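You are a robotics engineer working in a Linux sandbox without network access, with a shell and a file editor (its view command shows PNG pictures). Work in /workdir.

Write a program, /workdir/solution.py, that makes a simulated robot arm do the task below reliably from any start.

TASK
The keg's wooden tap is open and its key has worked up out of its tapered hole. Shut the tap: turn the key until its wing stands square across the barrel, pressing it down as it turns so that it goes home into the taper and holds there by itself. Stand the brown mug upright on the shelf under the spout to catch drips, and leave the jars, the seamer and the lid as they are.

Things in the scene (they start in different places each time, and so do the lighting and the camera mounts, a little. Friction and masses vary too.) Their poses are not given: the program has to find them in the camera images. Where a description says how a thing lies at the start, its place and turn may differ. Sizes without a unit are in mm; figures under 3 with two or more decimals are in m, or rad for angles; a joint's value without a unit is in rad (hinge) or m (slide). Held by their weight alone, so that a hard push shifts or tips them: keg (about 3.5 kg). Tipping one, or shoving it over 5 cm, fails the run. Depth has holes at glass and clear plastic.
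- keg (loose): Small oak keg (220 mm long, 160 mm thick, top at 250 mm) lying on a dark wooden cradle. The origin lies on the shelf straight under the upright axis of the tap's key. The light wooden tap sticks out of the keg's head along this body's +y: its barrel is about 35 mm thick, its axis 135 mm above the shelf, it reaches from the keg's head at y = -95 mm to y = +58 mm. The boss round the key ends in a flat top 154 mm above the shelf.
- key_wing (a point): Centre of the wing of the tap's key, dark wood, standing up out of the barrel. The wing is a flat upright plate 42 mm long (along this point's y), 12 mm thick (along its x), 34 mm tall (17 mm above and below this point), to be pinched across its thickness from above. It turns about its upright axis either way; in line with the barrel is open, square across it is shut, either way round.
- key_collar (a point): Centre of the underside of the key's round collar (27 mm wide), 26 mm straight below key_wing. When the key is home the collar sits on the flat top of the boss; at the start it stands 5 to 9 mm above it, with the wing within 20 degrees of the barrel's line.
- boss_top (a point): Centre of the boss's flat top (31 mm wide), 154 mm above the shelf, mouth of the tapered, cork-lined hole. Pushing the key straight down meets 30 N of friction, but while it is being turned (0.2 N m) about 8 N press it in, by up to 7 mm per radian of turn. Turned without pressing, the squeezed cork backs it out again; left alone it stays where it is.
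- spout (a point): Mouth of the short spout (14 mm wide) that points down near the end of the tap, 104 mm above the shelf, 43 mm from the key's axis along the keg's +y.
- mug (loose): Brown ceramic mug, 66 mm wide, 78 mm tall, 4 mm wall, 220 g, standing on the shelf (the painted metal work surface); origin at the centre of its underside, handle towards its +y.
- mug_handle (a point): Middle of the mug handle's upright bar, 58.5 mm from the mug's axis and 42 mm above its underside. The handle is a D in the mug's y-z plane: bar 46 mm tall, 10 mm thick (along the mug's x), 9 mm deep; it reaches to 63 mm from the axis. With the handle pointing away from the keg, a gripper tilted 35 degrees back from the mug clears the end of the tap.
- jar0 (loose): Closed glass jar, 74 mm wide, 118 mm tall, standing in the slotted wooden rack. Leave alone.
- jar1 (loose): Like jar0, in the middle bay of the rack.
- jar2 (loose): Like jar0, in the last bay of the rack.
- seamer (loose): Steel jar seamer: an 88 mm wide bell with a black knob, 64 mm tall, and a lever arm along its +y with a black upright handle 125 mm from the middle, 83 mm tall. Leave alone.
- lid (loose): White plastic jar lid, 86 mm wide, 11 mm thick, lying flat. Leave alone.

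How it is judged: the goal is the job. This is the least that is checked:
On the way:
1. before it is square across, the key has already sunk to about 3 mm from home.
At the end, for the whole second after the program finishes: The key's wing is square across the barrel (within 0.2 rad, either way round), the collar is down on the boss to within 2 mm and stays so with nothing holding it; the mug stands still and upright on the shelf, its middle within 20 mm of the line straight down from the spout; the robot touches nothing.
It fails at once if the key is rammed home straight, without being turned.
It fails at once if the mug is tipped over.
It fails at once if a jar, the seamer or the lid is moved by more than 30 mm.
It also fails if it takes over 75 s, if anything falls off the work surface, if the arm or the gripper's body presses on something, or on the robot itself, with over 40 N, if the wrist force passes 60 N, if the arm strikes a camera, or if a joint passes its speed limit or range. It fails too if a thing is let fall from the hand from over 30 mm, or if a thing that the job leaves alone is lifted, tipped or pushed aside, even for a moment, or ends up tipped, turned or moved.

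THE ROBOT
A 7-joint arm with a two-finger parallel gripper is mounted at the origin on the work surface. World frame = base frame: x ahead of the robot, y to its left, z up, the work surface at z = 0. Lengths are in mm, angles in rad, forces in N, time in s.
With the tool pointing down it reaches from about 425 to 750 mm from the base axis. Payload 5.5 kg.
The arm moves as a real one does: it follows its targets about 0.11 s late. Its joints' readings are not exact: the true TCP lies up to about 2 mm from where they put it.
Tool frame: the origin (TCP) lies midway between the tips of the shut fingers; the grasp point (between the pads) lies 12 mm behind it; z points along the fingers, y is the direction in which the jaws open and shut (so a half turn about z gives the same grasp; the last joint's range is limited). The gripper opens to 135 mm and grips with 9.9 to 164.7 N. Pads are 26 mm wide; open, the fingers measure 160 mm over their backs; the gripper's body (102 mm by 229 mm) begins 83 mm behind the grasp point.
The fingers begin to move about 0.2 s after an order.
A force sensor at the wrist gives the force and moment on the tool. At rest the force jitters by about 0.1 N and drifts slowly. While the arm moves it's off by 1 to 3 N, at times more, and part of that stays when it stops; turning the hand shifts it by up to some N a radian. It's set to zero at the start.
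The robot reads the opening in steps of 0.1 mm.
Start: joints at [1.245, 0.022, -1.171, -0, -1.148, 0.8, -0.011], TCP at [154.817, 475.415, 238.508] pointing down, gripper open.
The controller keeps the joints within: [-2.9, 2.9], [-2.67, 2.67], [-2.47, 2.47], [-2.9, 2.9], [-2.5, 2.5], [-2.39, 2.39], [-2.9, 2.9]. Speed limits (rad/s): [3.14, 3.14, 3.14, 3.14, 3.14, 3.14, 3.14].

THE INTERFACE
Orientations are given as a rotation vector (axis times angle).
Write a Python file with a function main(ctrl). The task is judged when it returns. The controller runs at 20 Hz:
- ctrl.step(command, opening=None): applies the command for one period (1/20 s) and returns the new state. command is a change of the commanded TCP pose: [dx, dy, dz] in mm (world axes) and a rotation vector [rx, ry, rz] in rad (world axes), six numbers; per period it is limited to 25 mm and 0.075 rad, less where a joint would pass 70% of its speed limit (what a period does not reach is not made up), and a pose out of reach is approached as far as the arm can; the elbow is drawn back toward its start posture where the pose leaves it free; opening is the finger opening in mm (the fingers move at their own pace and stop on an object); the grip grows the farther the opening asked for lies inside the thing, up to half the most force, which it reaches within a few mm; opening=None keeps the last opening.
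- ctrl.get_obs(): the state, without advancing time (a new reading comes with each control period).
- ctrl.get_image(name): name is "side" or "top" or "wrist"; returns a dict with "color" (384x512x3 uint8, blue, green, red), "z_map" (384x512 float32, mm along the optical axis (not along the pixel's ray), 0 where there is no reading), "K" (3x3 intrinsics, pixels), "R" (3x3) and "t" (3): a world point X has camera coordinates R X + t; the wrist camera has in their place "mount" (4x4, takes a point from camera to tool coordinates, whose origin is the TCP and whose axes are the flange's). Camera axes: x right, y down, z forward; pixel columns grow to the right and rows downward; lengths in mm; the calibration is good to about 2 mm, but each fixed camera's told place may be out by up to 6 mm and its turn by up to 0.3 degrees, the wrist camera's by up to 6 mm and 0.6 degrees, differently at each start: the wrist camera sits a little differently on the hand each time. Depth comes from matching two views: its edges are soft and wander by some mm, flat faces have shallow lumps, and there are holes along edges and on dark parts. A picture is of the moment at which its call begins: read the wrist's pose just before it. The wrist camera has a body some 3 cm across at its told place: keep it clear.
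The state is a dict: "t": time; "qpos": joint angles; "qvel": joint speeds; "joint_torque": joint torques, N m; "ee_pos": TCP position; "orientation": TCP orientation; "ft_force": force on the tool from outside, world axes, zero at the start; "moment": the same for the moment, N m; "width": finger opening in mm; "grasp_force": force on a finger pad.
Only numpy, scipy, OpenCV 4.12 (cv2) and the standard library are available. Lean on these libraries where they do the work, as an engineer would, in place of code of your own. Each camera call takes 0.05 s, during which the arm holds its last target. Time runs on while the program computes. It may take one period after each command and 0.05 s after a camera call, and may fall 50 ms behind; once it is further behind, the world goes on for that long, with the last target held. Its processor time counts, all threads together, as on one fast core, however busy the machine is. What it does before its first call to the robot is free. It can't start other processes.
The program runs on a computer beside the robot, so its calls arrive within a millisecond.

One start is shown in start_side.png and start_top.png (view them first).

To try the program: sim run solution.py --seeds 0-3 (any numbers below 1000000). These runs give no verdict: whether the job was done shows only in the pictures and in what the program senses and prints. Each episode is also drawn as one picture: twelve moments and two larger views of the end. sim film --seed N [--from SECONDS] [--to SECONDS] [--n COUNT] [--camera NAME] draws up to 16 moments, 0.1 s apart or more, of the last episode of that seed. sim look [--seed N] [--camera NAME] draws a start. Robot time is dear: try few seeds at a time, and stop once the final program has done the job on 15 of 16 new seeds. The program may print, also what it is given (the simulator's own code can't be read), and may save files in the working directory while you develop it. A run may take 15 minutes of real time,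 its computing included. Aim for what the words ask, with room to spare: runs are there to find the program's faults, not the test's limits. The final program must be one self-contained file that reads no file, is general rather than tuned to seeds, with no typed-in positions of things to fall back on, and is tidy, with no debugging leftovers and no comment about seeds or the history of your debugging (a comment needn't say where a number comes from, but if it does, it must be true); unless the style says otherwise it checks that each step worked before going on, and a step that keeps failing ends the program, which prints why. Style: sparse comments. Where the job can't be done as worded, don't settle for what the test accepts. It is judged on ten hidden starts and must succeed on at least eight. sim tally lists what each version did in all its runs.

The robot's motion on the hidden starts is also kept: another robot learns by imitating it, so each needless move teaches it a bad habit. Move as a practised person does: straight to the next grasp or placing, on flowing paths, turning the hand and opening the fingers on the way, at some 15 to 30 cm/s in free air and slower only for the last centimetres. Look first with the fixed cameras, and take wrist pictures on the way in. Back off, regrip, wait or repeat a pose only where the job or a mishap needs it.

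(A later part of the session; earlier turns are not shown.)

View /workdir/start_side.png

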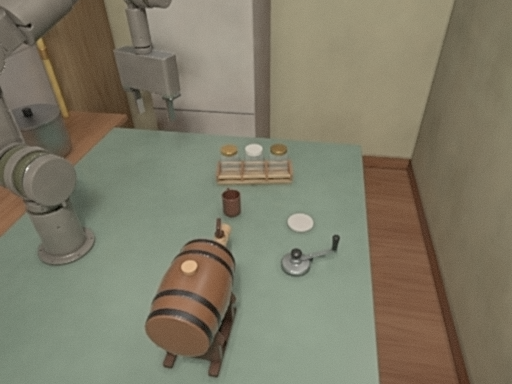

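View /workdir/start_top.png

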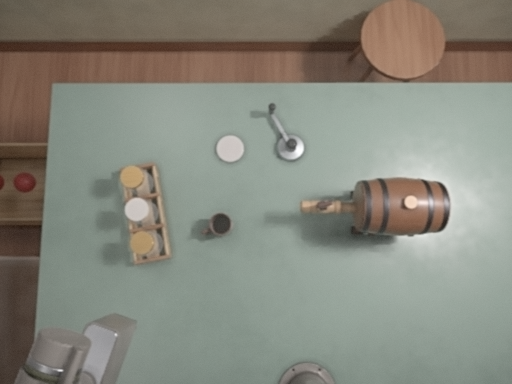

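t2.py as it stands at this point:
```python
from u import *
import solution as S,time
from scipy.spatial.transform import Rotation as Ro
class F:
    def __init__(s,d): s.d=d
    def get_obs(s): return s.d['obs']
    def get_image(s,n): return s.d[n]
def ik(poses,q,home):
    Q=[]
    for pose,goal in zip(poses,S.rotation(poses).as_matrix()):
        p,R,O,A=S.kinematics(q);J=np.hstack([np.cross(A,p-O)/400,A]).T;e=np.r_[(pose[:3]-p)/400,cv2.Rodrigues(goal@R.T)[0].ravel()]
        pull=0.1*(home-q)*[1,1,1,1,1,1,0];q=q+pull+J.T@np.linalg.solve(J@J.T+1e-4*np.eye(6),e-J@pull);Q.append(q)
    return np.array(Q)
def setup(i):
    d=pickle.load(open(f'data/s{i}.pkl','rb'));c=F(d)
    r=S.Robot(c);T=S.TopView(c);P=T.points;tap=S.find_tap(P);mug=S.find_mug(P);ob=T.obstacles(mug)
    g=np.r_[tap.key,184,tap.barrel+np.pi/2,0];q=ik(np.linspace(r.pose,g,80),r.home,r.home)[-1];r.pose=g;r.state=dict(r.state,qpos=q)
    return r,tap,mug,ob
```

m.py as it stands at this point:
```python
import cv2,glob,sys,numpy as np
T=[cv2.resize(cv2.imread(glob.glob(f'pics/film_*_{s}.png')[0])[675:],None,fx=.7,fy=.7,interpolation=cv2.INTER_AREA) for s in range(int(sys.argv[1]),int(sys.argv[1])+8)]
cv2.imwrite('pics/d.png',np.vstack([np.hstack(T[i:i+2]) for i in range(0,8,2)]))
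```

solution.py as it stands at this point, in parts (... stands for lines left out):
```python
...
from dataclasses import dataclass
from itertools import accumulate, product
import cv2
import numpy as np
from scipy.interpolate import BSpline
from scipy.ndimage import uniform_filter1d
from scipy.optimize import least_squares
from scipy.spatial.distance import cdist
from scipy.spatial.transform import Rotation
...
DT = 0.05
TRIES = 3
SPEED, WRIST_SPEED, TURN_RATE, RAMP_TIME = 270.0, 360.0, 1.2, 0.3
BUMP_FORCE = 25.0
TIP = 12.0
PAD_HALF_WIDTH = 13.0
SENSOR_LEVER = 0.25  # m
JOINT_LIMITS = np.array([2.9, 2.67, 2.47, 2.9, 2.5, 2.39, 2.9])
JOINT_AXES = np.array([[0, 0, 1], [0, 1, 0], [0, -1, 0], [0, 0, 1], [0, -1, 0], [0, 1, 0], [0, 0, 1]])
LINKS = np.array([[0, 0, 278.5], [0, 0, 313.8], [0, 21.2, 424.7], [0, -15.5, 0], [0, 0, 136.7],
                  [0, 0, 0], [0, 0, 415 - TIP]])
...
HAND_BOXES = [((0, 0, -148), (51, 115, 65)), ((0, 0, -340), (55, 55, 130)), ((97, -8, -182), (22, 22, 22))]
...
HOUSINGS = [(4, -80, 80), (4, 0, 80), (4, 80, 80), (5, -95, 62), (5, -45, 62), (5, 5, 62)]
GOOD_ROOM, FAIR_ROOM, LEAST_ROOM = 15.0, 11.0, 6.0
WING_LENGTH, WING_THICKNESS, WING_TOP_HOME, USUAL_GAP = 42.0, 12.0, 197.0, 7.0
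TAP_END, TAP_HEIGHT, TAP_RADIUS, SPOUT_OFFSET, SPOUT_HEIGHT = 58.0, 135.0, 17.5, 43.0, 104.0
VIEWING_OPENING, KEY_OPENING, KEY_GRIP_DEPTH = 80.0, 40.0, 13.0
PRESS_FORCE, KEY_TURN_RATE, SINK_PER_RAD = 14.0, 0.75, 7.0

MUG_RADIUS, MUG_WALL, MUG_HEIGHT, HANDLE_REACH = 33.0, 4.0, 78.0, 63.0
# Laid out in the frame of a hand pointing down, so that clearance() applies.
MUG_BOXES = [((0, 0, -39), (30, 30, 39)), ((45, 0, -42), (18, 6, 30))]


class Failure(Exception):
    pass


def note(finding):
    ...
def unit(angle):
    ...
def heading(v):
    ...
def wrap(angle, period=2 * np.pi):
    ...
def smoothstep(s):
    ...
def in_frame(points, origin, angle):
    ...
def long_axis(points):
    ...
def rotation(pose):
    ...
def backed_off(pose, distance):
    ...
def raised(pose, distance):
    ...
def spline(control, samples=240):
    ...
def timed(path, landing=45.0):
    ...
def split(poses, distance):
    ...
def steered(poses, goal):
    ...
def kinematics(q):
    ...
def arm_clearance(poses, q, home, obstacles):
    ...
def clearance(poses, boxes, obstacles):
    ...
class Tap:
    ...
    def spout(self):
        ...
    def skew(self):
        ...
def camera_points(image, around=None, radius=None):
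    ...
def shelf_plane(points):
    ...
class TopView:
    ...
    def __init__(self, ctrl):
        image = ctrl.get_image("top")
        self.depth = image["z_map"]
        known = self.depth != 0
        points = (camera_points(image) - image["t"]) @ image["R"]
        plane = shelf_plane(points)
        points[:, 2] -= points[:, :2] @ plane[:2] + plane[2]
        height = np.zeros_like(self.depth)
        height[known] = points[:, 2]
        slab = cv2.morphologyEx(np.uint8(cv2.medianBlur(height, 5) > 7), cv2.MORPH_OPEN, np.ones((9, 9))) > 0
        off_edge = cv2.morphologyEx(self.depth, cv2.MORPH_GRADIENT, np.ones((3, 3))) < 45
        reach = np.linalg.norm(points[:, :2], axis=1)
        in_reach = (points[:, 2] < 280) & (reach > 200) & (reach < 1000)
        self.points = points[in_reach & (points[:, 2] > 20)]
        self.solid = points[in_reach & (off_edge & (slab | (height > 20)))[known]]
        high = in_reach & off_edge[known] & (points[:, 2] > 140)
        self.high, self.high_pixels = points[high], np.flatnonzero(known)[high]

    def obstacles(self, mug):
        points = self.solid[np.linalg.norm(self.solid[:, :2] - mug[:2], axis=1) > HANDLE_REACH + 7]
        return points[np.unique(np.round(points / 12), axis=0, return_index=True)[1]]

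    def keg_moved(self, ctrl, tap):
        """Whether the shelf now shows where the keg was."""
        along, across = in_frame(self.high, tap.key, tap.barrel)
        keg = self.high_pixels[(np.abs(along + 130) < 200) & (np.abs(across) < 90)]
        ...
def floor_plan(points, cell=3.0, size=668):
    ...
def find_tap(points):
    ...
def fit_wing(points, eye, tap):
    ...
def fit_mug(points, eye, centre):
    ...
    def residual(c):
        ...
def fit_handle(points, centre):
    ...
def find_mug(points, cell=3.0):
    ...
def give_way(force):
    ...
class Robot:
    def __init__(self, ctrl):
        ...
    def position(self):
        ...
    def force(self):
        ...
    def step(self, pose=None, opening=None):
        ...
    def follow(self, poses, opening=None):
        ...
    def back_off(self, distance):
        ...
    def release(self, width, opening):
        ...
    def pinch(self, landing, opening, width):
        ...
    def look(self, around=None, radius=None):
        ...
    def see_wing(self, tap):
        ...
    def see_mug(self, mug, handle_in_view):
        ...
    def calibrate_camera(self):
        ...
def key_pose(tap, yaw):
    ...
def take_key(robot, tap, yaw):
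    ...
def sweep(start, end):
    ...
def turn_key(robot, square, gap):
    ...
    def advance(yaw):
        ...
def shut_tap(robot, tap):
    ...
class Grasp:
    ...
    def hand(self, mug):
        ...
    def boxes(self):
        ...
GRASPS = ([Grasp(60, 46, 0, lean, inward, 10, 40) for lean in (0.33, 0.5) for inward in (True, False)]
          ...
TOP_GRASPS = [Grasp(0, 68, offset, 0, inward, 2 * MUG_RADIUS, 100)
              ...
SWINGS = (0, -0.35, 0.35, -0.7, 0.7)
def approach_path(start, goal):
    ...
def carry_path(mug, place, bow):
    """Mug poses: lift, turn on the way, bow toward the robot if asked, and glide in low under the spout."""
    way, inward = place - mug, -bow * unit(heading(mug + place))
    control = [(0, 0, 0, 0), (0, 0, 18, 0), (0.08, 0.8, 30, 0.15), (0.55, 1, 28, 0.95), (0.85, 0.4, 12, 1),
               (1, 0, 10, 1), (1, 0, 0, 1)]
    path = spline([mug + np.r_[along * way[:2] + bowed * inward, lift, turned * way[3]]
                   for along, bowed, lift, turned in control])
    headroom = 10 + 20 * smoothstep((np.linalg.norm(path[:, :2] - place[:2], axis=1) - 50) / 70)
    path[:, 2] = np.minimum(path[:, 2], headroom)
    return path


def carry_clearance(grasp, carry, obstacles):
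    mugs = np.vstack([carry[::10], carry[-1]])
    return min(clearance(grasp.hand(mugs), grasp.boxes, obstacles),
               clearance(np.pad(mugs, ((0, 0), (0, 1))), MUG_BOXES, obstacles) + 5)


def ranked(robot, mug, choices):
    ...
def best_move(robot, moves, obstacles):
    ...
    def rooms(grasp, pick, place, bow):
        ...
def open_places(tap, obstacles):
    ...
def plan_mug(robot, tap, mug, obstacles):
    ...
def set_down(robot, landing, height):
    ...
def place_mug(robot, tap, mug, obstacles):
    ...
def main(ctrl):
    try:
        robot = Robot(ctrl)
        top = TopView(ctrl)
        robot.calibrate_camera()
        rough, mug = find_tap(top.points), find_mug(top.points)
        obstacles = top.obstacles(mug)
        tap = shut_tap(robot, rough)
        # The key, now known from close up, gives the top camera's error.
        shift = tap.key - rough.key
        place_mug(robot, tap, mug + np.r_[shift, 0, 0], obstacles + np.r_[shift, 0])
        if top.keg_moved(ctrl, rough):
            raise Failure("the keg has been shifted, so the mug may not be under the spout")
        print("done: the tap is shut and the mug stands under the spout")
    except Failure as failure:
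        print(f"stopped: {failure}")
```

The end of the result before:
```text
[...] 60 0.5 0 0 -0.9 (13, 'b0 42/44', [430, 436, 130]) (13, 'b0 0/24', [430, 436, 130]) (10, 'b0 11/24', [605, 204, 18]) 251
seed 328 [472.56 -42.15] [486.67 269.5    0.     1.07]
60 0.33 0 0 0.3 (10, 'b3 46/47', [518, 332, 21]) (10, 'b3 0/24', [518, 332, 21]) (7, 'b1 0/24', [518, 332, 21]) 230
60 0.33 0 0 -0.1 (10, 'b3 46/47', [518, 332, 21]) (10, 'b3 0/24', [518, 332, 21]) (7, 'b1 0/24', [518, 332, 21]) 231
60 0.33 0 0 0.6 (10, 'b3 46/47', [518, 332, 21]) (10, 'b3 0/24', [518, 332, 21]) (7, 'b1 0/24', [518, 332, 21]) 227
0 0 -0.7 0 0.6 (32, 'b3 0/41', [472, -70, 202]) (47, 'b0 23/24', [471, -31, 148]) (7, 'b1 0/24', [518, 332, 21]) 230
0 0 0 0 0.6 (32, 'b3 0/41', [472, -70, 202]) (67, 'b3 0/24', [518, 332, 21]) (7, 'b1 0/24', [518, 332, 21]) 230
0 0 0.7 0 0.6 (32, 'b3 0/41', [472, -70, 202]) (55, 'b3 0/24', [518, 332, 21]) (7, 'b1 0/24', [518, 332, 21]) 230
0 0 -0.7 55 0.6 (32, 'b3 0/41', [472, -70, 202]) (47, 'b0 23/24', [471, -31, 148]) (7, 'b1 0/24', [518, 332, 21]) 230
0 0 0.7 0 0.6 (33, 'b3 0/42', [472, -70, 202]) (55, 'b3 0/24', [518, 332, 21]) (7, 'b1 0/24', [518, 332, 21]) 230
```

```bash
cd /workdir; python3 - <<'E'
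s=open('solution.py').read()
def rep(a,b,n=1):
    global s
    assert s.count(a)>=1,a
    s=s.replace(a,b)
rep("cv2.morphologyEx(np.uint8(cv2.medianBlur(height, 5) > 7), cv2.MORPH_OPEN, np.ones((9, 9))) > 0","cv2.morphologyEx(cv2.inRange(cv2.medianBlur(height, 5), 7, 16), cv2.MORPH_OPEN, np.ones((9, 9))) > 0")
rep('''    def obstacles(self, mug):
        points = self.solid[np.linalg.norm(self.solid[:, :2] - mug[:2], axis=1) > HANDLE_REACH + 7]
''','''    def obstacles(self, tap, mug):
        """Everything but the mug and the blur that the tap casts on the shelf."""
        spots = [mug[:2], mug[:2] + HANDLE_REACH * unit(mug[3]), tap.spout, tap.key]
        ignored = np.any(cdist(self.solid[:, :2], spots) < [MUG_RADIUS + 22, 22, 50, 50], axis=1)
        points = self.solid[~ignored | (self.solid[:, 2] > SPOUT_HEIGHT)]
''')
rep("top.obstacles(mug)","top.obstacles(rough, mug)")
open('solution.py','w').write(s)
E
sed -i 's/T.obstacles(mug)/T.obstacles(tap,mug)/' t2.py;  OMP_NUM_THREADS=1 python3 t9.py | sed 's/key.*\] \[(/[(/'
```

View /workdir/pics/d.png

```text
0 [(60, 0.33, 0, 0.0)] [21] 0.04
1 [(60, 0.33, 0, 1.3)] [17] 0.05
2 [(0, 0.96, 0, -0.2)] [21] 0.16
3 [(60, 0.33, 0, -0.4)] [17] 0.03
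4 [(0, 0.96, 0, 0.6)] [17] 0.14
5 [(60, 0.33, 0, -0.1)] [17] 0.05
6 [(0, 0.96, 0, 0.1)] [19] 0.07
7 [(60, 0.33, 0, -0.7)] [17] 0.04
100 [(0, 0, 0, -0.1), (60, 0.33, 0, 0.2)] [6, 21, 20] 0.97
203 [(60, 0.33, 55, 1.8)] [20] 0.14
206 [(60, 0.33, 0, 1.0)] [16] 0.07
300 [(60, 0.33, 0, 0.5)] [17] 0.04
301 [(60, 0.33, 0, -1.3)] [17] 0.03
302 [(0, 0.96, 0, 0.0)] [15] 0.05
303 [(60, 0.33, 0, 2.1)] [17] 0.05
304 [(60, 0.33, 0, 1.4)] [17] 0.04
305 [(60, 0.33, 0, -0.6)] [17] 0.03
306 [(60, 0.33, 0, 1.3)] [17] 0.03
307 [(60, 0.33, 0, -0.2)] [17] 0.03
308 [(60, 0.33, 0, 1.4)] [17] 0.03
309 [(60, 0.33, 0, -0.1)] [21] 0.03
310 [(0, 0.96, 0, 0.2)] [19] 0.04
311 [(60, 0.33, 0, 0.1)] [21] 0.04
312 [(60, 0.5, 55, 1.3)] [19] 0.12
313 [(0, 0.96, 0, 0.2)] [12] 1.00
314 [(60, 0.33, 0, 0.4)] [17] 0.04
315 [(60, 0.33, 0, -0.9)] [13] 0.30
316 [(60, 0.33, 0, 1.1)] [17] 0.05
317 [(60, 0.33, 0, 0.1)] [20] 0.03
318 [(60, 0.33, 0, 0.0)] [20] 0.04
319 [(60, 0.33, 0, 0.7)] [17] 0.03
320 [(0, 0.96, 0, 2.1)] [17] 0.04
321 [(60, 0.33, 0, -0.1)] [21] 0.04
322 [(60, 0.33, 0, 3.5)] [18] 0.57
323 [(0, 0.96, 0, 0.2)] [21] 0.05
324 [(60, 0.33, 0, 1.1)] [17] 0.03
325 [(60, 0.33, 0, -0.3)] [20] 0.03
326 [(60, 0.33, 0, 0.2)] [21] 0.04
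327 [(60, 0.33, 0, -2.2)] [17] 0.27
328 [(60, 0.33, 0, 0.3)] [20] 0.03
329 [(0, 0.96, 0, -0.3)] [16] 0.07
330 [(0, 0.96, 0, -0.3)] [19] 0.06
331 [(0, 0.96, 0, -0.6)] [17] 0.32
332 [(0, 0, 0, -1.7), (60, 0.33, 0, 0.0)] [6, 19, 21] 0.67
333 [(60, 0.33, 0, 0.1)] [20] 0.02
334 [(0, 0, 0, -0.1), (60, 0.33, 0, 0.3)] [6, 17, 20] 0.96
335 [(60, 0.33, 0, 1.4)] [17] 0.05
336 [(0, 0.96, 0, 0.2)] [21] 0.10
337 [(60, 0.33, 0, 0.2)] [17] 0.03
338 [(60, 0.33, 0, 0.1)] [20] 0.03
339 [(60, 0.33, 0, -0.1)] [17] 0.03
```

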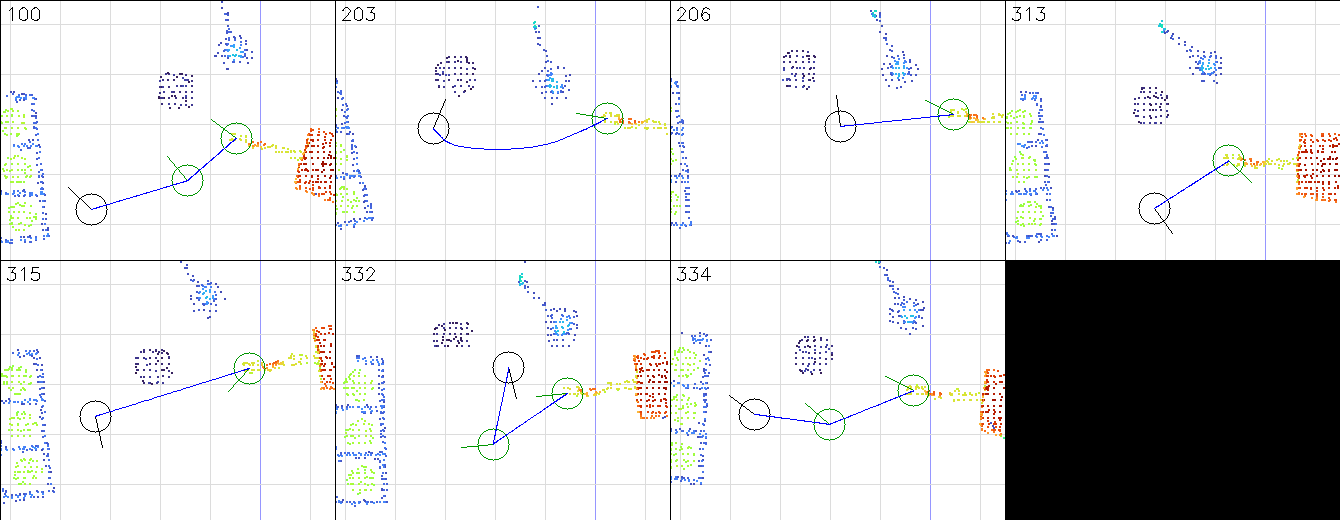

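```bash
cd /workdir; python3 - <<'E'
s=open('solution.py').read()
def rep(a,b,n=1):
    global s
    assert s.count(a)>=1,a
    s=s.replace(a,b)
rep("cv2.inRange(cv2.medianBlur(height, 5), 7, 16)","np.uint8(cv2.medianBlur(height, 5) > 6.5)")
rep("MUG_BOXES, obstacles) + 5)","MUG_BOXES, obstacles))")
rep("(30, 30, 39)","(31, 31, 39)")
rep("(0, 0, 18, 0), (0.08, 0.8, 30, 0.15), (0.55, 1, 28, 0.95), (0.85, 0.4, 12, 1),\n               (1, 0, 10, 1)","(0, 0, 22, 0), (0.08, 0.8, 40, 0.15), (0.55, 1, 40, 0.95), (0.85, 0.4, 14, 1),\n               (1, 0, 9, 1)")
rep("headroom = 10 + 20 * smoothstep((np.linalg.norm(path[:, :2] - place[:2], axis=1) - 50) / 70)","headroom = 9 + 31 * smoothstep((np.linalg.norm(path[:, :2] - place[:2], axis=1) - 50) / 90)")
open('solution.py','w').write(s)
E
OMP_NUM_THREADS=1 python3 t9.py | sed 's/key.*\] \[(/[(/' | grep -v -E '\[\((60|0), 0.(33|96), 0, [-0-9.]*\)\] \[(1[5-9]|2.)\]'
for s in 203 206 313 320 322 332; do sim run solution.py --seeds $s | sed 's/(forces smoothed.*limit)//' | grep -v -e drawn -e printed -e "1 run"; done
cat > m.py <<'E'
import cv2,glob,sys,os,numpy as np
T=[cv2.resize(cv2.imread(max(glob.glob(f'pics/film_*_{s}.png'),key=os.path.getmtime))[675:],None,fx=.7,fy=.7,interpolation=cv2.INTER_AREA) for s in sys.argv[1:]]
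cv2.imwrite('pics/d.png',np.vstack([np.hstack(T[i:i+2]) for i in range(0,len(T),2)]))
E
python3 m.py 203 206 313 320 322 332
```

View /workdir/pics/d.png

```text
100 [(0, 0, 0, -0.1), (60, 0.33, 0, 0.2)] [6, 21, 17] 1.35
203 [(60, 0.33, 55, 1.8)] [17] 0.18
312 [(60, 0.5, 0, 1.3)] [16] 0.14
313 [(0, 0.96, 0, 0.2)] [12] 1.12
315 [(60, 0.33, 0, -0.9)] [13] 0.34
332 [(0, 0, 0, -1.7), (60, 0.33, 0, 0.0)] [6, 19, 17] 0.76
334 [(0, 0, 0, -0.1), (60, 0.33, 0, 0.3)] [6, 17, 17] 1.08
seed 203: ran (15.62 s, 0.07 s of it while the program computed)
  peaks : {'wrist_N': 16.68, 'joint_speed': 0.36}
    the key is -0.1 mm from home and 0.02 rad from square
    the mug stands 3 mm from the line under the spout
    done: the tap is shut and the mug stands under the spout
seed 206: ran (14.7 s)
  peaks : {'wrist_N': 15.41, 'joint_speed': 0.41}
    the key is 0.2 mm from home and 0.04 rad from square
    the mug stands 1 mm from the line under the spout
    done: the tap is shut and the mug stands under the spout
seed 313: ran (15.75 s, 0.9 s of it while the program computed)
  peaks : {'wrist_N': 16.35, 'joint_speed': 0.32}
    the key is 0.0 mm from home and 0.03 rad from square
    the mug stands 1 mm from the line under the spout
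    done: the tap is shut and the mug stands under the spout
seed 320: ran (16.35 s)
  peaks : {'wrist_N': 17.67, 'joint_speed': 0.49}
    the key is -0.2 mm from home and 0.03 rad from square
    the mug stands 1 mm from the line under the spout
    done: the tap is shut and the mug stands under the spout
seed 322: ran (17.6 s, 0.55 s of it while the program computed)
  peaks : {'wrist_N': 15.87, 'joint_speed': 0.43}
    the key is 0.2 mm from home and 0.04 rad from square
    the mug stands 1 mm from the line under the spout
    done: the tap is shut and the mug stands under the spout
seed 332: ran (19.5 s, 0.3 s of it while the program computed)
  peaks : {'wrist_N': 15.42, 'joint_speed': 0.52}
    the key is 0.4 mm from home and 0.03 rad from square
    the mug was hemmed in and now stands in the open, not yet under the spout
    the mug stands 1 mm from the line under the spout
    done: the tap is shut and the mug stands under the spout
```

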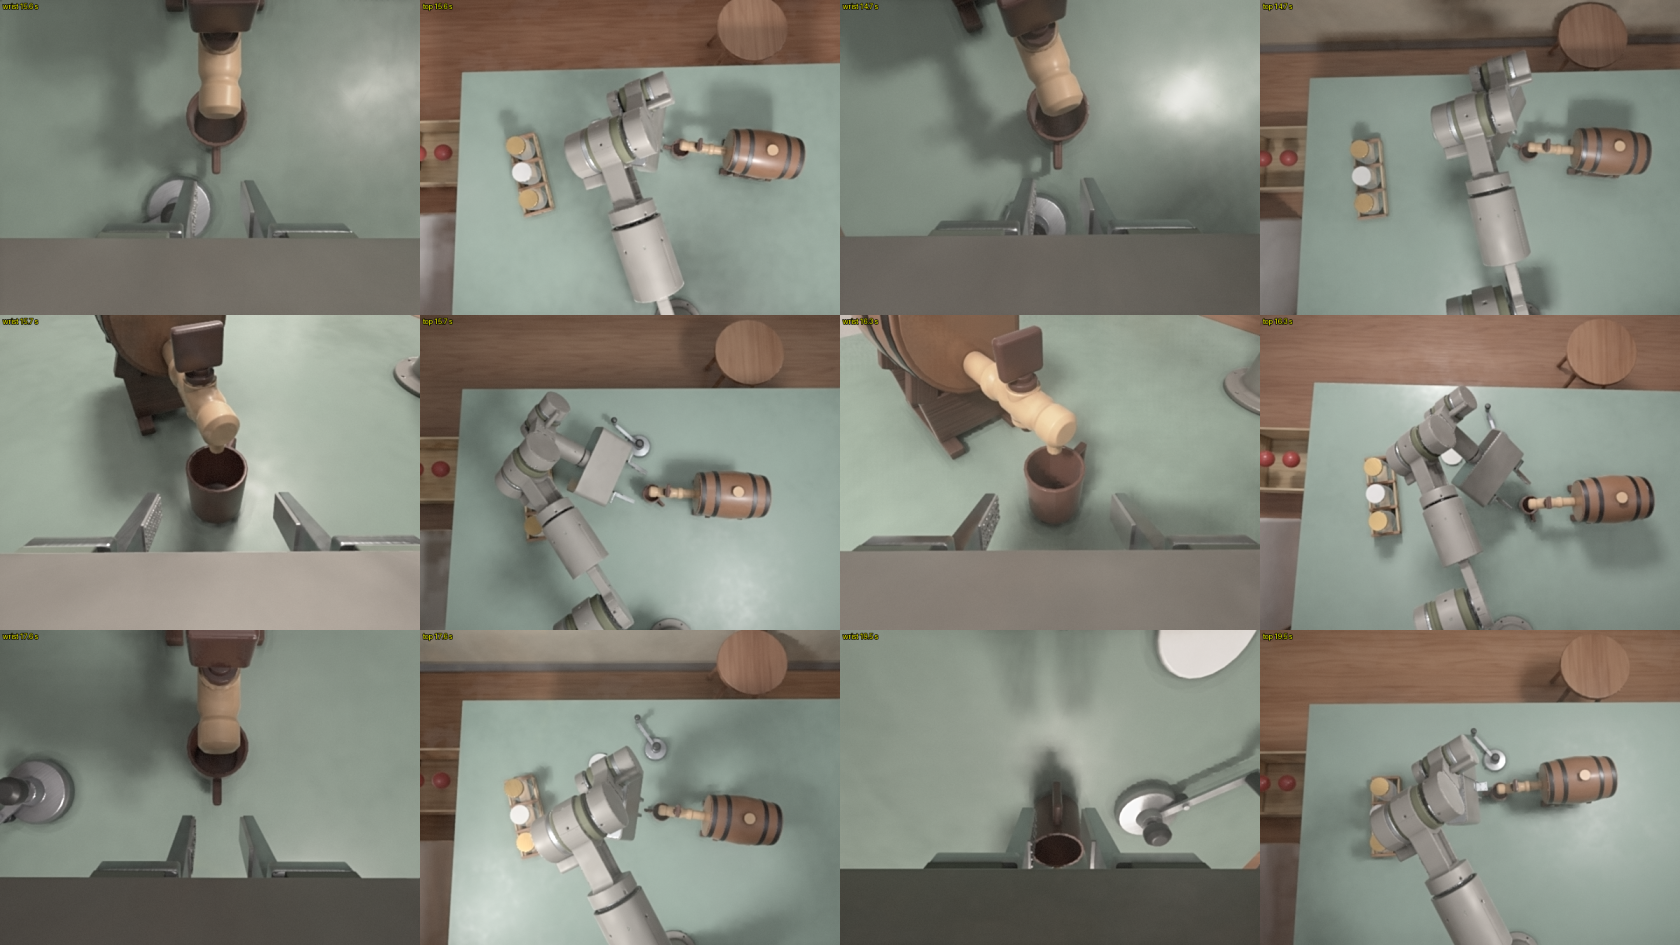

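```bash
cd /workdir; awk 'length>120' solution.py; md5sum solution.py; sim run solution.py --seeds 500-507 | sed 's/(forces smoothed.*limit)//' | grep -v -e drawn -e printed; python3 m.py $(seq 500 507)
```

View /workdir/pics/d.png

```text
aacbb01c2770a32c9643e4c32defe9e1  solution.py
seed 500: ran (19.12 s, 0.62 s of it while the program computed)
  peaks : {'wrist_N': 15.75, 'joint_speed': 0.44}
    the key is -0.2 mm from home and 0.00 rad from square
    the mug was hemmed in and now stands in the open, not yet under the spout
    the mug stands 1 mm from the line under the spout
    done: the tap is shut and the mug stands under the spout
seed 501: ran (17.22 s, 0.17 s of it while the program computed)
  peaks : {'wrist_N': 16.48, 'joint_speed': 0.45}
    the key is -0.2 mm from home and 0.02 rad from square
    the mug stands 1 mm from the line under the spout
    done: the tap is shut and the mug stands under the spout
seed 502: ran (14.7 s)
  peaks : {'wrist_N': 16.93, 'joint_speed': 0.44}
    the key is -0.3 mm from home and 0.03 rad from square
    the mug stands 2 mm from the line under the spout
    done: the tap is shut and the mug stands under the spout
seed 503: ran (16.5 s)
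  peaks : {'wrist_N': 20.42, 'joint_speed': 0.28}
    the key is 0.5 mm from home and 0.03 rad from square
    the mug stands 1 mm from the line under the spout
    done: the tap is shut and the mug stands under the spout
seed 504: ran (17.25 s)
  peaks : {'wrist_N': 16.2, 'joint_speed': 0.35}
    the key is 0.6 mm from home and 0.02 rad from square
    the mug stands 0 mm from the line under the spout
    done: the tap is shut and the mug stands under the spout
seed 505: ran (14.85 s)
  peaks : {'wrist_N': 15.3, 'joint_speed': 0.41}
    the key is -0.1 mm from home and 0.02 rad from square
    the mug stands 1 mm from the line under the spout
    done: the tap is shut and the mug stands under the spout
seed 506: ran (15.35 s)
  peaks : {'wrist_N': 19.22, 'joint_speed': 0.24}
    the key is -0.4 mm from home and 0.01 rad from square
    the mug stands 2 mm from the line under the spout
    done: the tap is shut and the mug stands under the spout
seed 507: ran (14.55 s)
  peaks : {'wrist_N': 16.47, 'joint_speed': 0.52}
    the key is 0.2 mm from home and 0.02 rad from square
    the mug stands 0 mm from the line under the spout
    done: the tap is shut and the mug stands under the spout
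8 run
```

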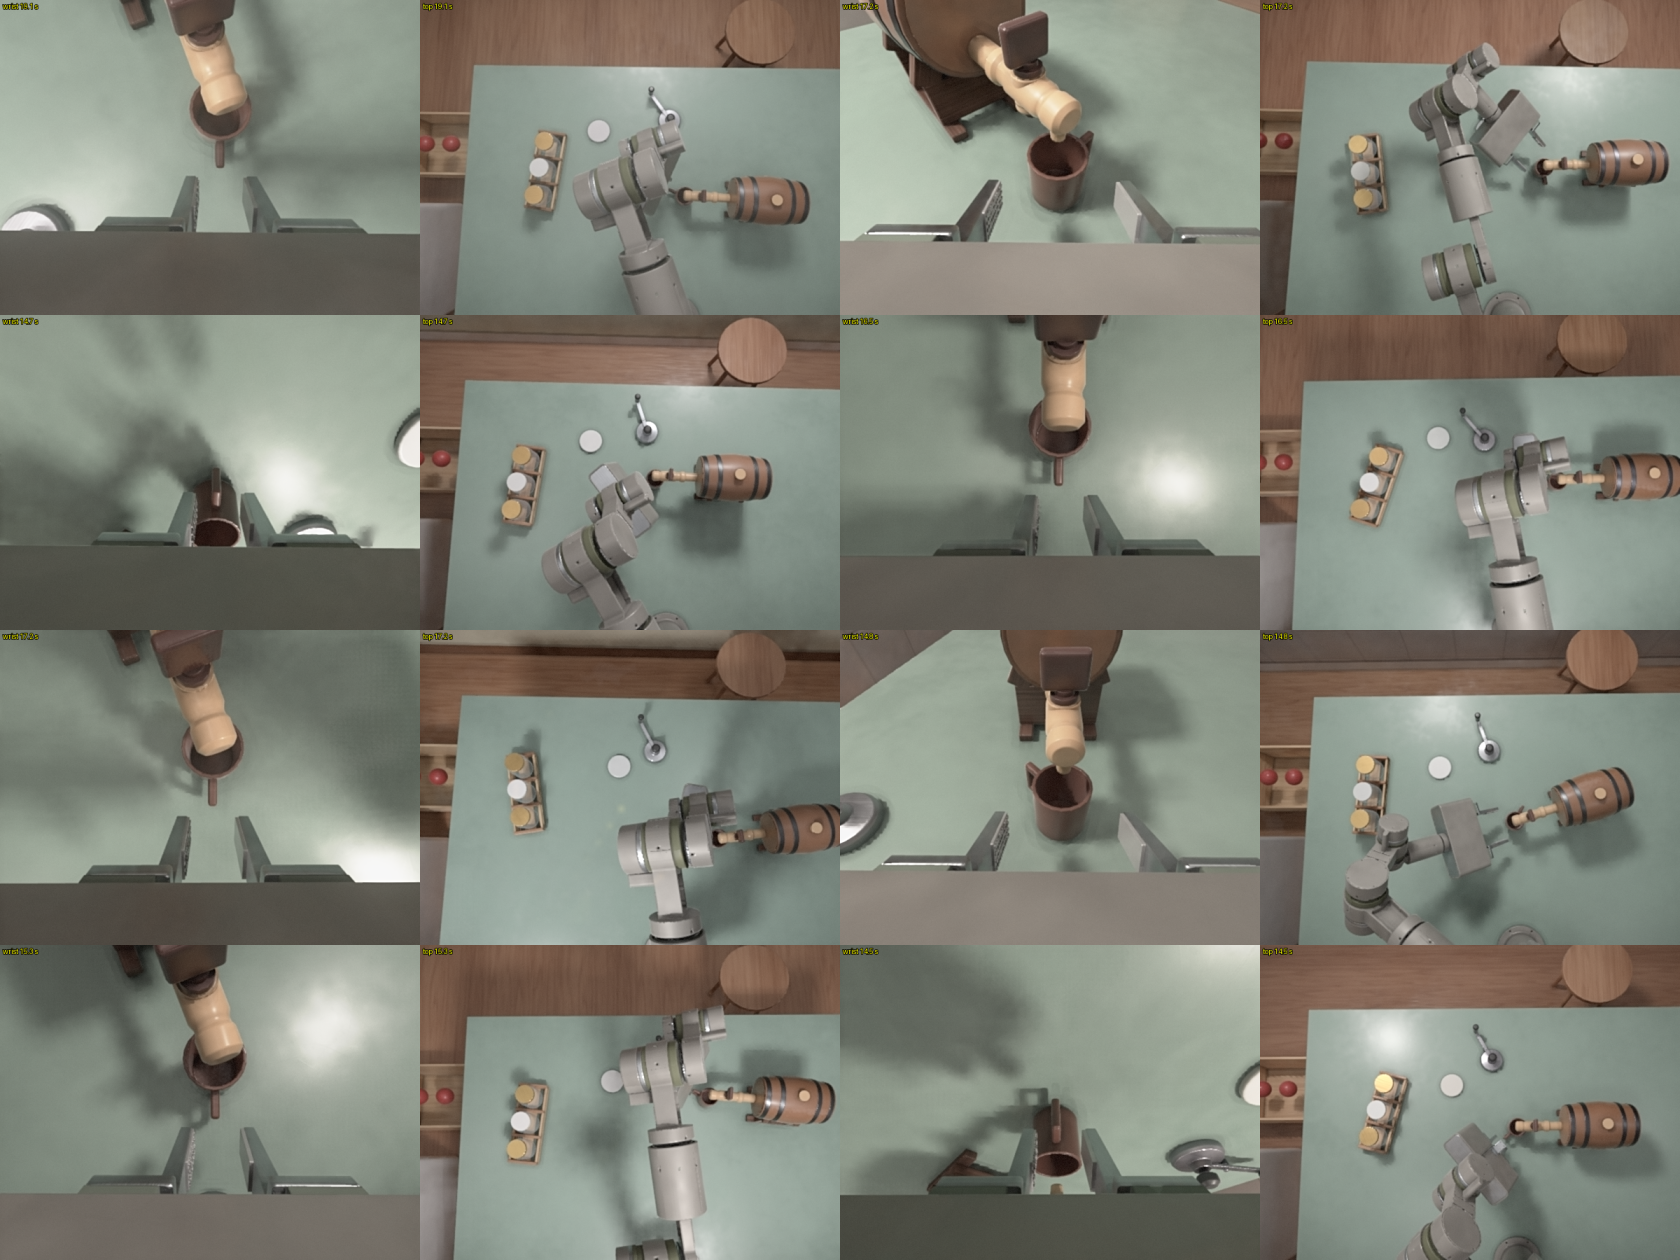

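```bash
cd /workdir; sim run solution.py --seeds 508-515 | sed 's/(forces smoothed.*limit)//' | grep -v -e drawn -e printed; python3 m.py $(seq 508 515)
python3 - <<'E'
import cv2,glob,numpy as np
T=[]
for s in range(500,516):
    I=cv2.imread(glob.glob(f'pics/film_*_{s}.png')[0]);a=cv2.cvtColor(I[:225,:300],6);b=cv2.cvtColor(I[450:675,900:1200],6)
    T.append(cv2.resize(np.dstack([a,a,b])[60:225,60:230],None,fx=2.3,fy=2.3,interpolation=cv2.INTER_CUBIC))
cv2.imwrite('pics/e.png',np.vstack([np.hstack(T[i:i+4]) for i in range(0,16,4)]))
E
```

View /workdir/pics/d.png

View /workdir/pics/e.png

```text
seed 508: ran (15.2 s, 0.15 s of it while the program computed)
  peaks : {'wrist_N': 16.92, 'joint_speed': 0.66}
    the key is -0.0 mm from home and 0.03 rad from square
    the mug stands 1 mm from the line under the spout
    done: the tap is shut and the mug stands under the spout
seed 509: ran (14.61 s, 0.06 s of it while the program computed)
  peaks : {'wrist_N': 19.44, 'joint_speed': 0.29}
    the key is 0.4 mm from home and 0.05 rad from square
    the mug stands 1 mm from the line under the spout
    done: the tap is shut and the mug stands under the spout
seed 510: ran (14.7 s)
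  peaks : {'wrist_N': 20.2, 'joint_speed': 0.33}
    the key is -0.3 mm from home and 0.01 rad from square
    the mug stands 1 mm from the line under the spout
    done: the tap is shut and the mug stands under the spout
seed 511: ran (15.45 s)
  peaks : {'wrist_N': 15.42, 'joint_speed': 0.36}
    the key is -0.1 mm from home and 0.02 rad from square
    the mug stands 1 mm from the line under the spout
    done: the tap is shut and the mug stands under the spout
seed 512: ran (20.49 s, 0.39 s of it while the program computed)
  peaks : {'wrist_N': 15.04, 'joint_speed': 0.37}
    the key is 0.2 mm from home and 0.02 rad from square
    the mug was hemmed in and now stands in the open, not yet under the spout
    the mug stands 1 mm from the line under the spout
    done: the tap is shut and the mug stands under the spout
seed 513: ran (14.75 s, 0.05 s of it while the program computed)
  peaks : {'wrist_N': 16.55, 'joint_speed': 0.34}
    the key is 0.7 mm from home and 0.02 rad from square
    the mug stands 0 mm from the line under the spout
    done: the tap is shut and the mug stands under the spout
seed 514: ran (14.65 s, 0.05 s of it while the program computed)
  peaks : {'wrist_N': 14.83, 'joint_speed': 0.42}
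    the key is 0.0 mm from home and 0.04 rad from square
    the mug stands 0 mm from the line under the spout
    done: the tap is shut and the mug stands under the spout
seed 515: ran (16.4 s)
  peaks : {'wrist_N': 15.28, 'joint_speed': 0.43}
    the key is 0.1 mm from home and 0.01 rad from square
    the mug stands 2 mm from the line under the spout
    done: the tap is shut and the mug stands under the spout
8 run
```

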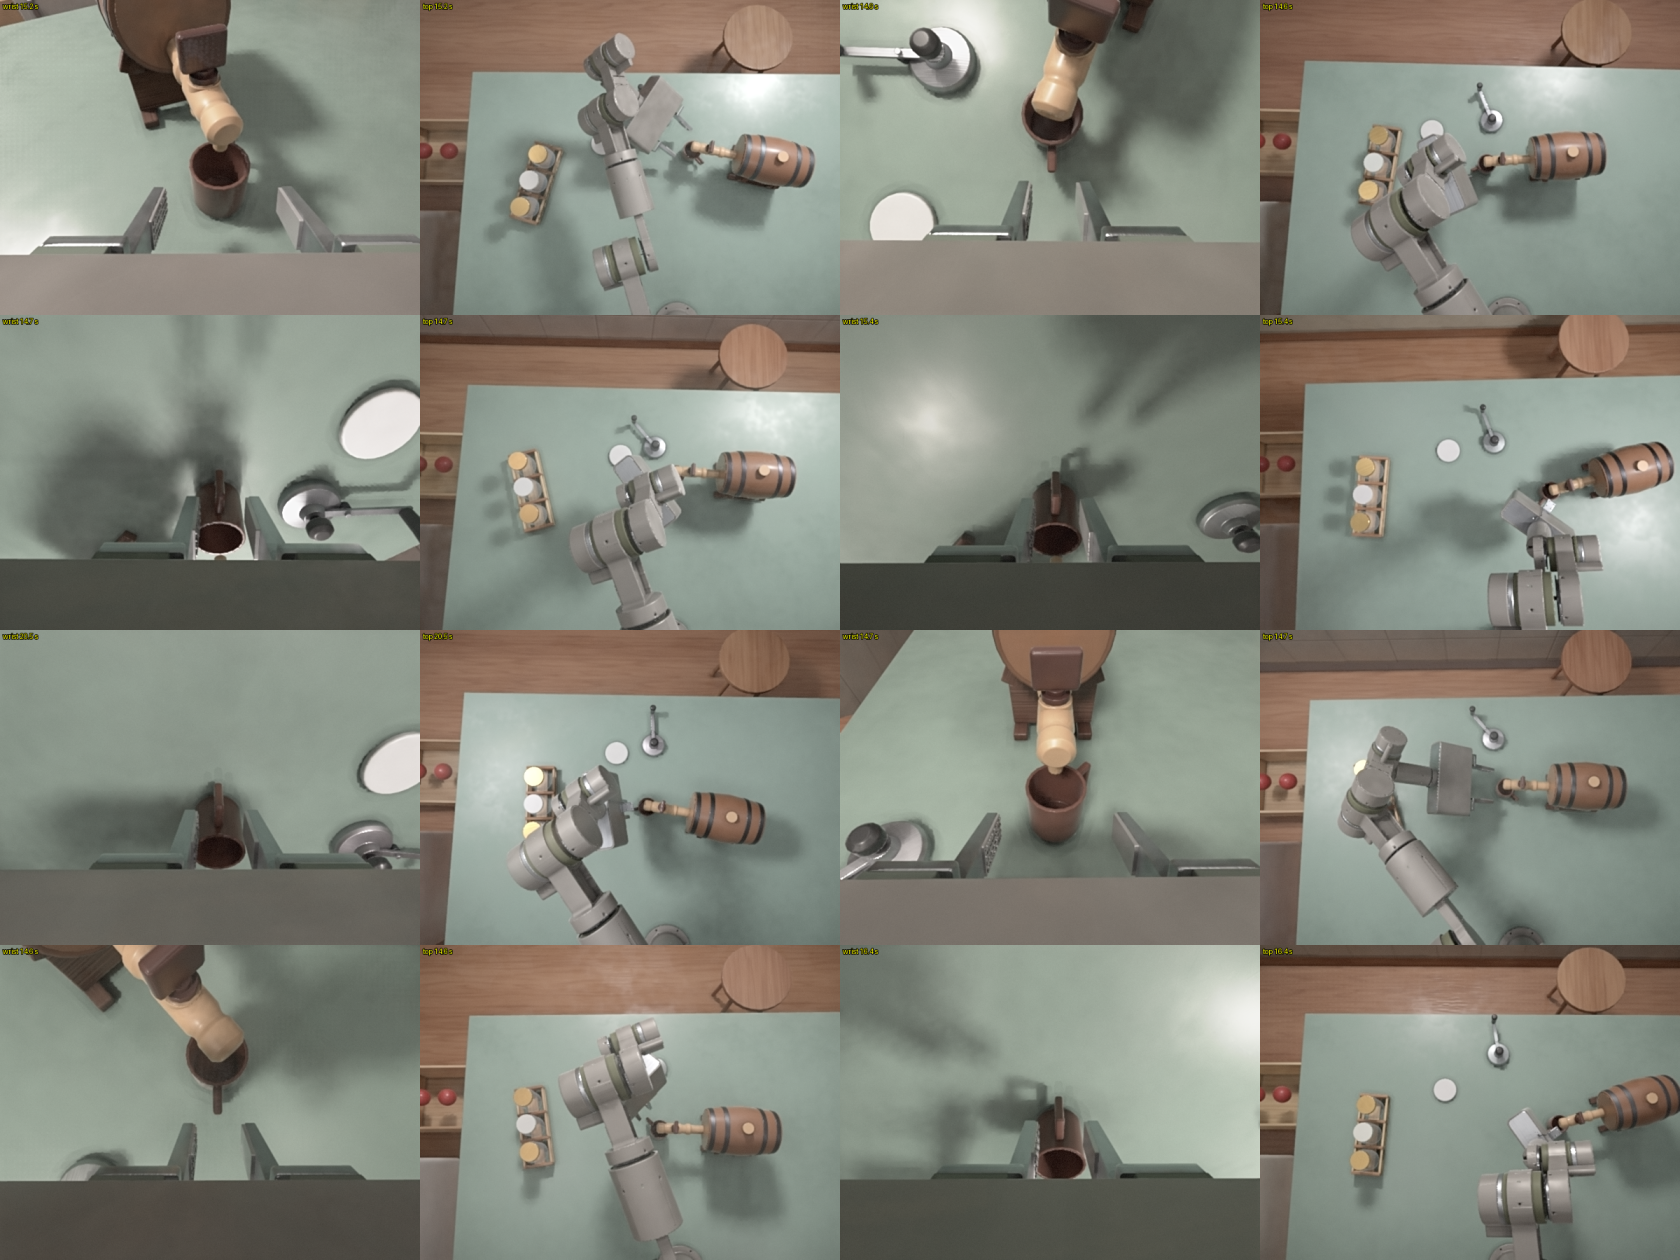

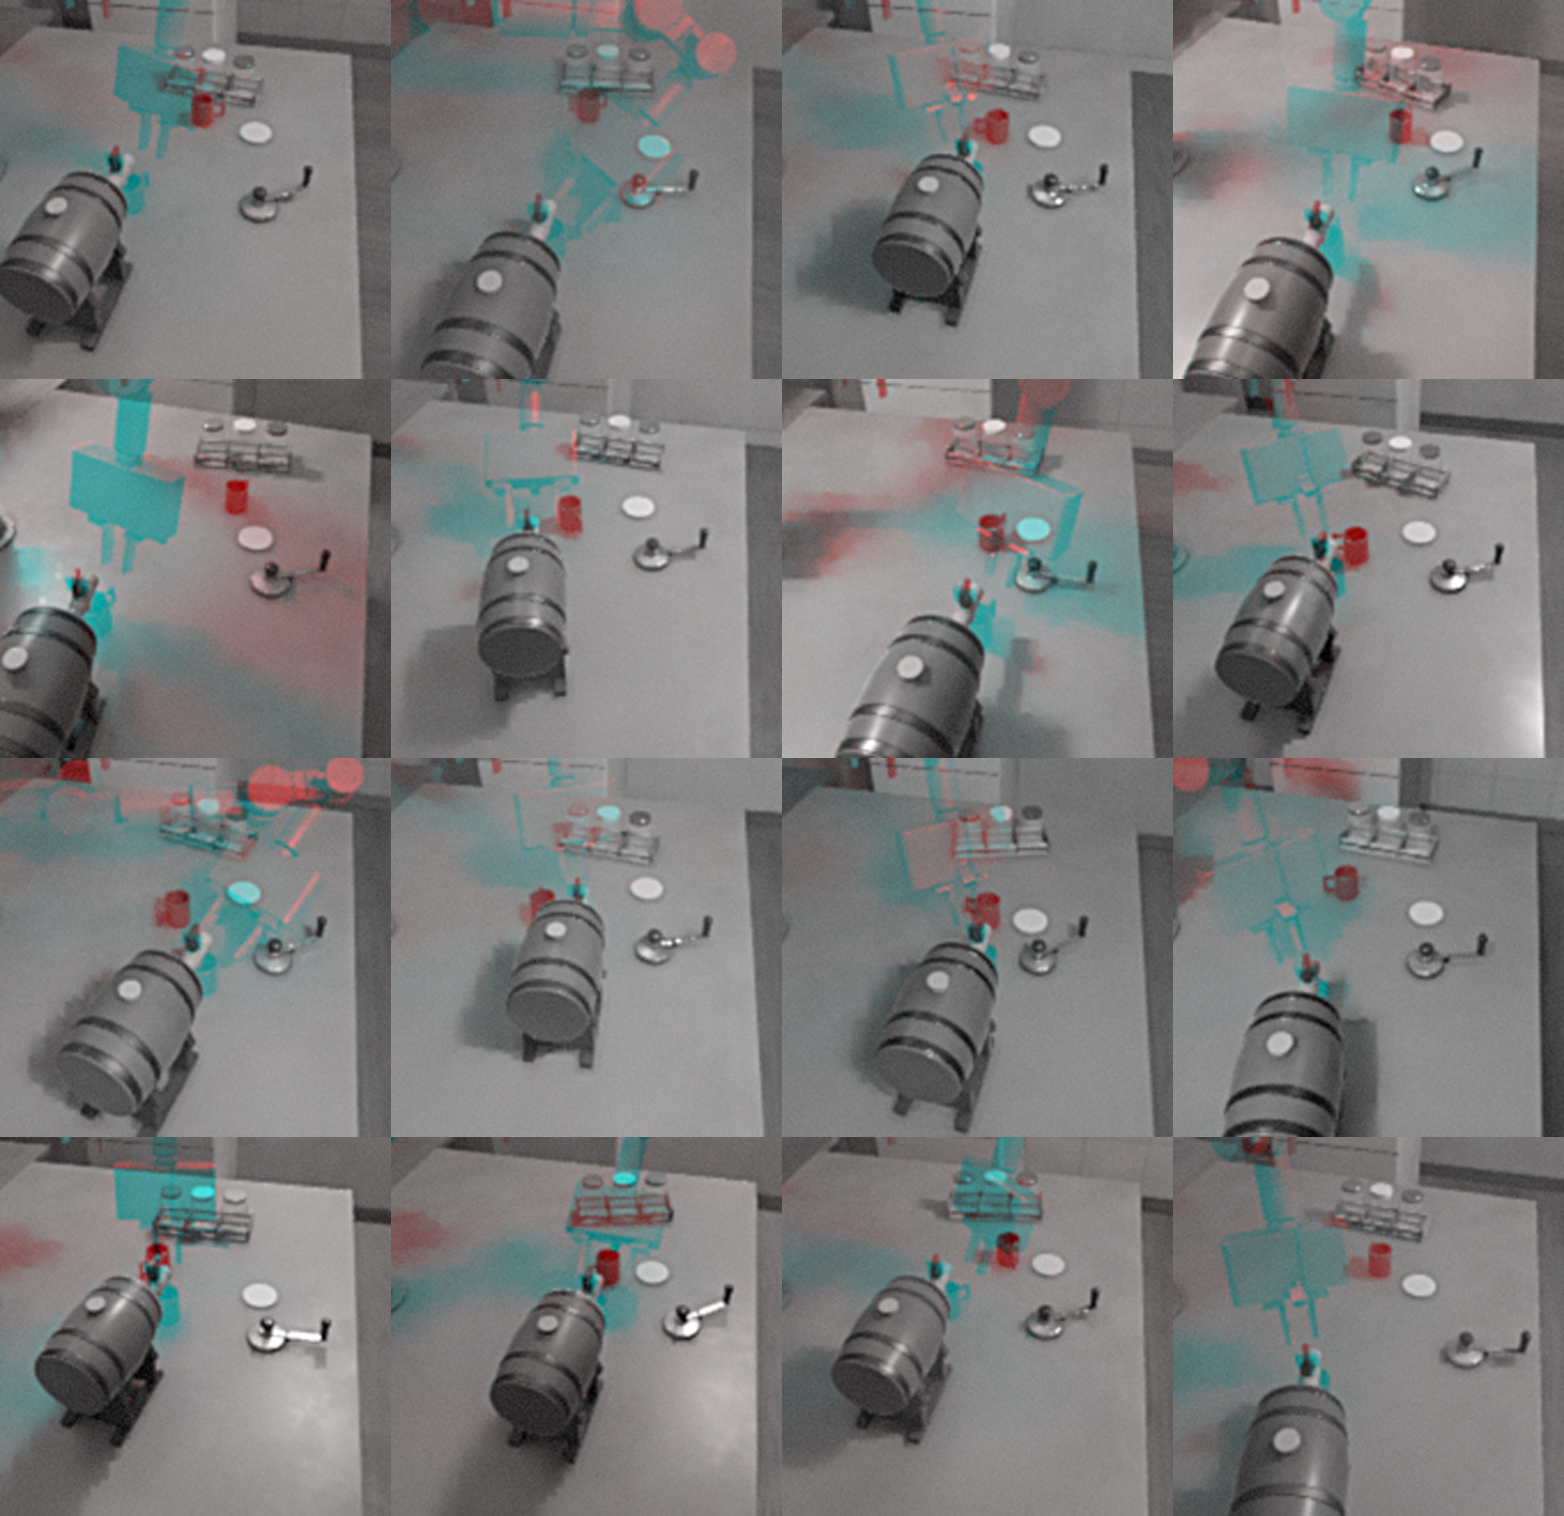

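```bash
cd /workdir; md5sum solution.py; grep -n -i -E "dbg|seed|open\(|pickle" solution.py; python3 - <<'E'
import re
s=open('solution.py').read()
print([n for n in set(re.findall(r'\b[A-Z][A-Z_]{2,}\b',s))|set(re.findall(r'def (\w+)',s)) if len(re.findall(r'\b'+n+r'\b',s))<2])
E
sim tally | tail -30
```

```text
aacbb01c2770a32c9643e4c32defe9e1  solution.py
['MORPH_GRADIENT', 'MORPH_OPEN', 'main', 'ZYX']
version 1, cap.py: 8 runs, on seeds 0-7; peak wrist force 0 N, highest fall 0 mm, largest shift of a thing to be left alone 0 mm
version 2, ex.py: 1 runs, on seeds 3; peak wrist force 1 N, highest fall 0 mm, largest shift of a thing to be left alone 0 mm
version 3, dev.py: 1 runs, on seeds 3; peak wrist force 14 N, highest fall 0 mm, largest shift of a thing to be left alone 0 mm
version 4, dev.py: 2 runs, on seeds 1-2; peak wrist force 28 N, highest fall 0 mm, largest shift of a thing to be left alone 0 mm
version 5, dev.py: 4 runs, on seeds 4-7; peak wrist force 20 N, highest fall 0 mm, largest shift of a thing to be left alone 0 mm
version 6, dev.py: 6 runs, on seeds 10-15; peak wrist force 17 N, highest fall 0 mm, largest shift of a thing to be left alone 0 mm
version 7, solution.py: 8 runs, on seeds 100-107; peak wrist force 20 N, highest fall 0 mm, largest shift of a thing to be left alone 0 mm
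version 8, solution.py: 9 runs, on seeds 100,200-207; peak wrist force 20 N, highest fall 0 mm, largest shift of a thing to be left alone 0 mm
version 9, cap.py: 43 runs, on seeds 100,203,206,300-339; peak wrist force 0 N, highest fall 0 mm, largest shift of a thing to be left alone 0 mm
version 10, solution.py as it stands: 22 runs, on seeds 203,206,313,320,322,332,500-515; peak wrist force 20 N, highest fall 0 mm, largest shift of a thing to be left alone 0 mm
```

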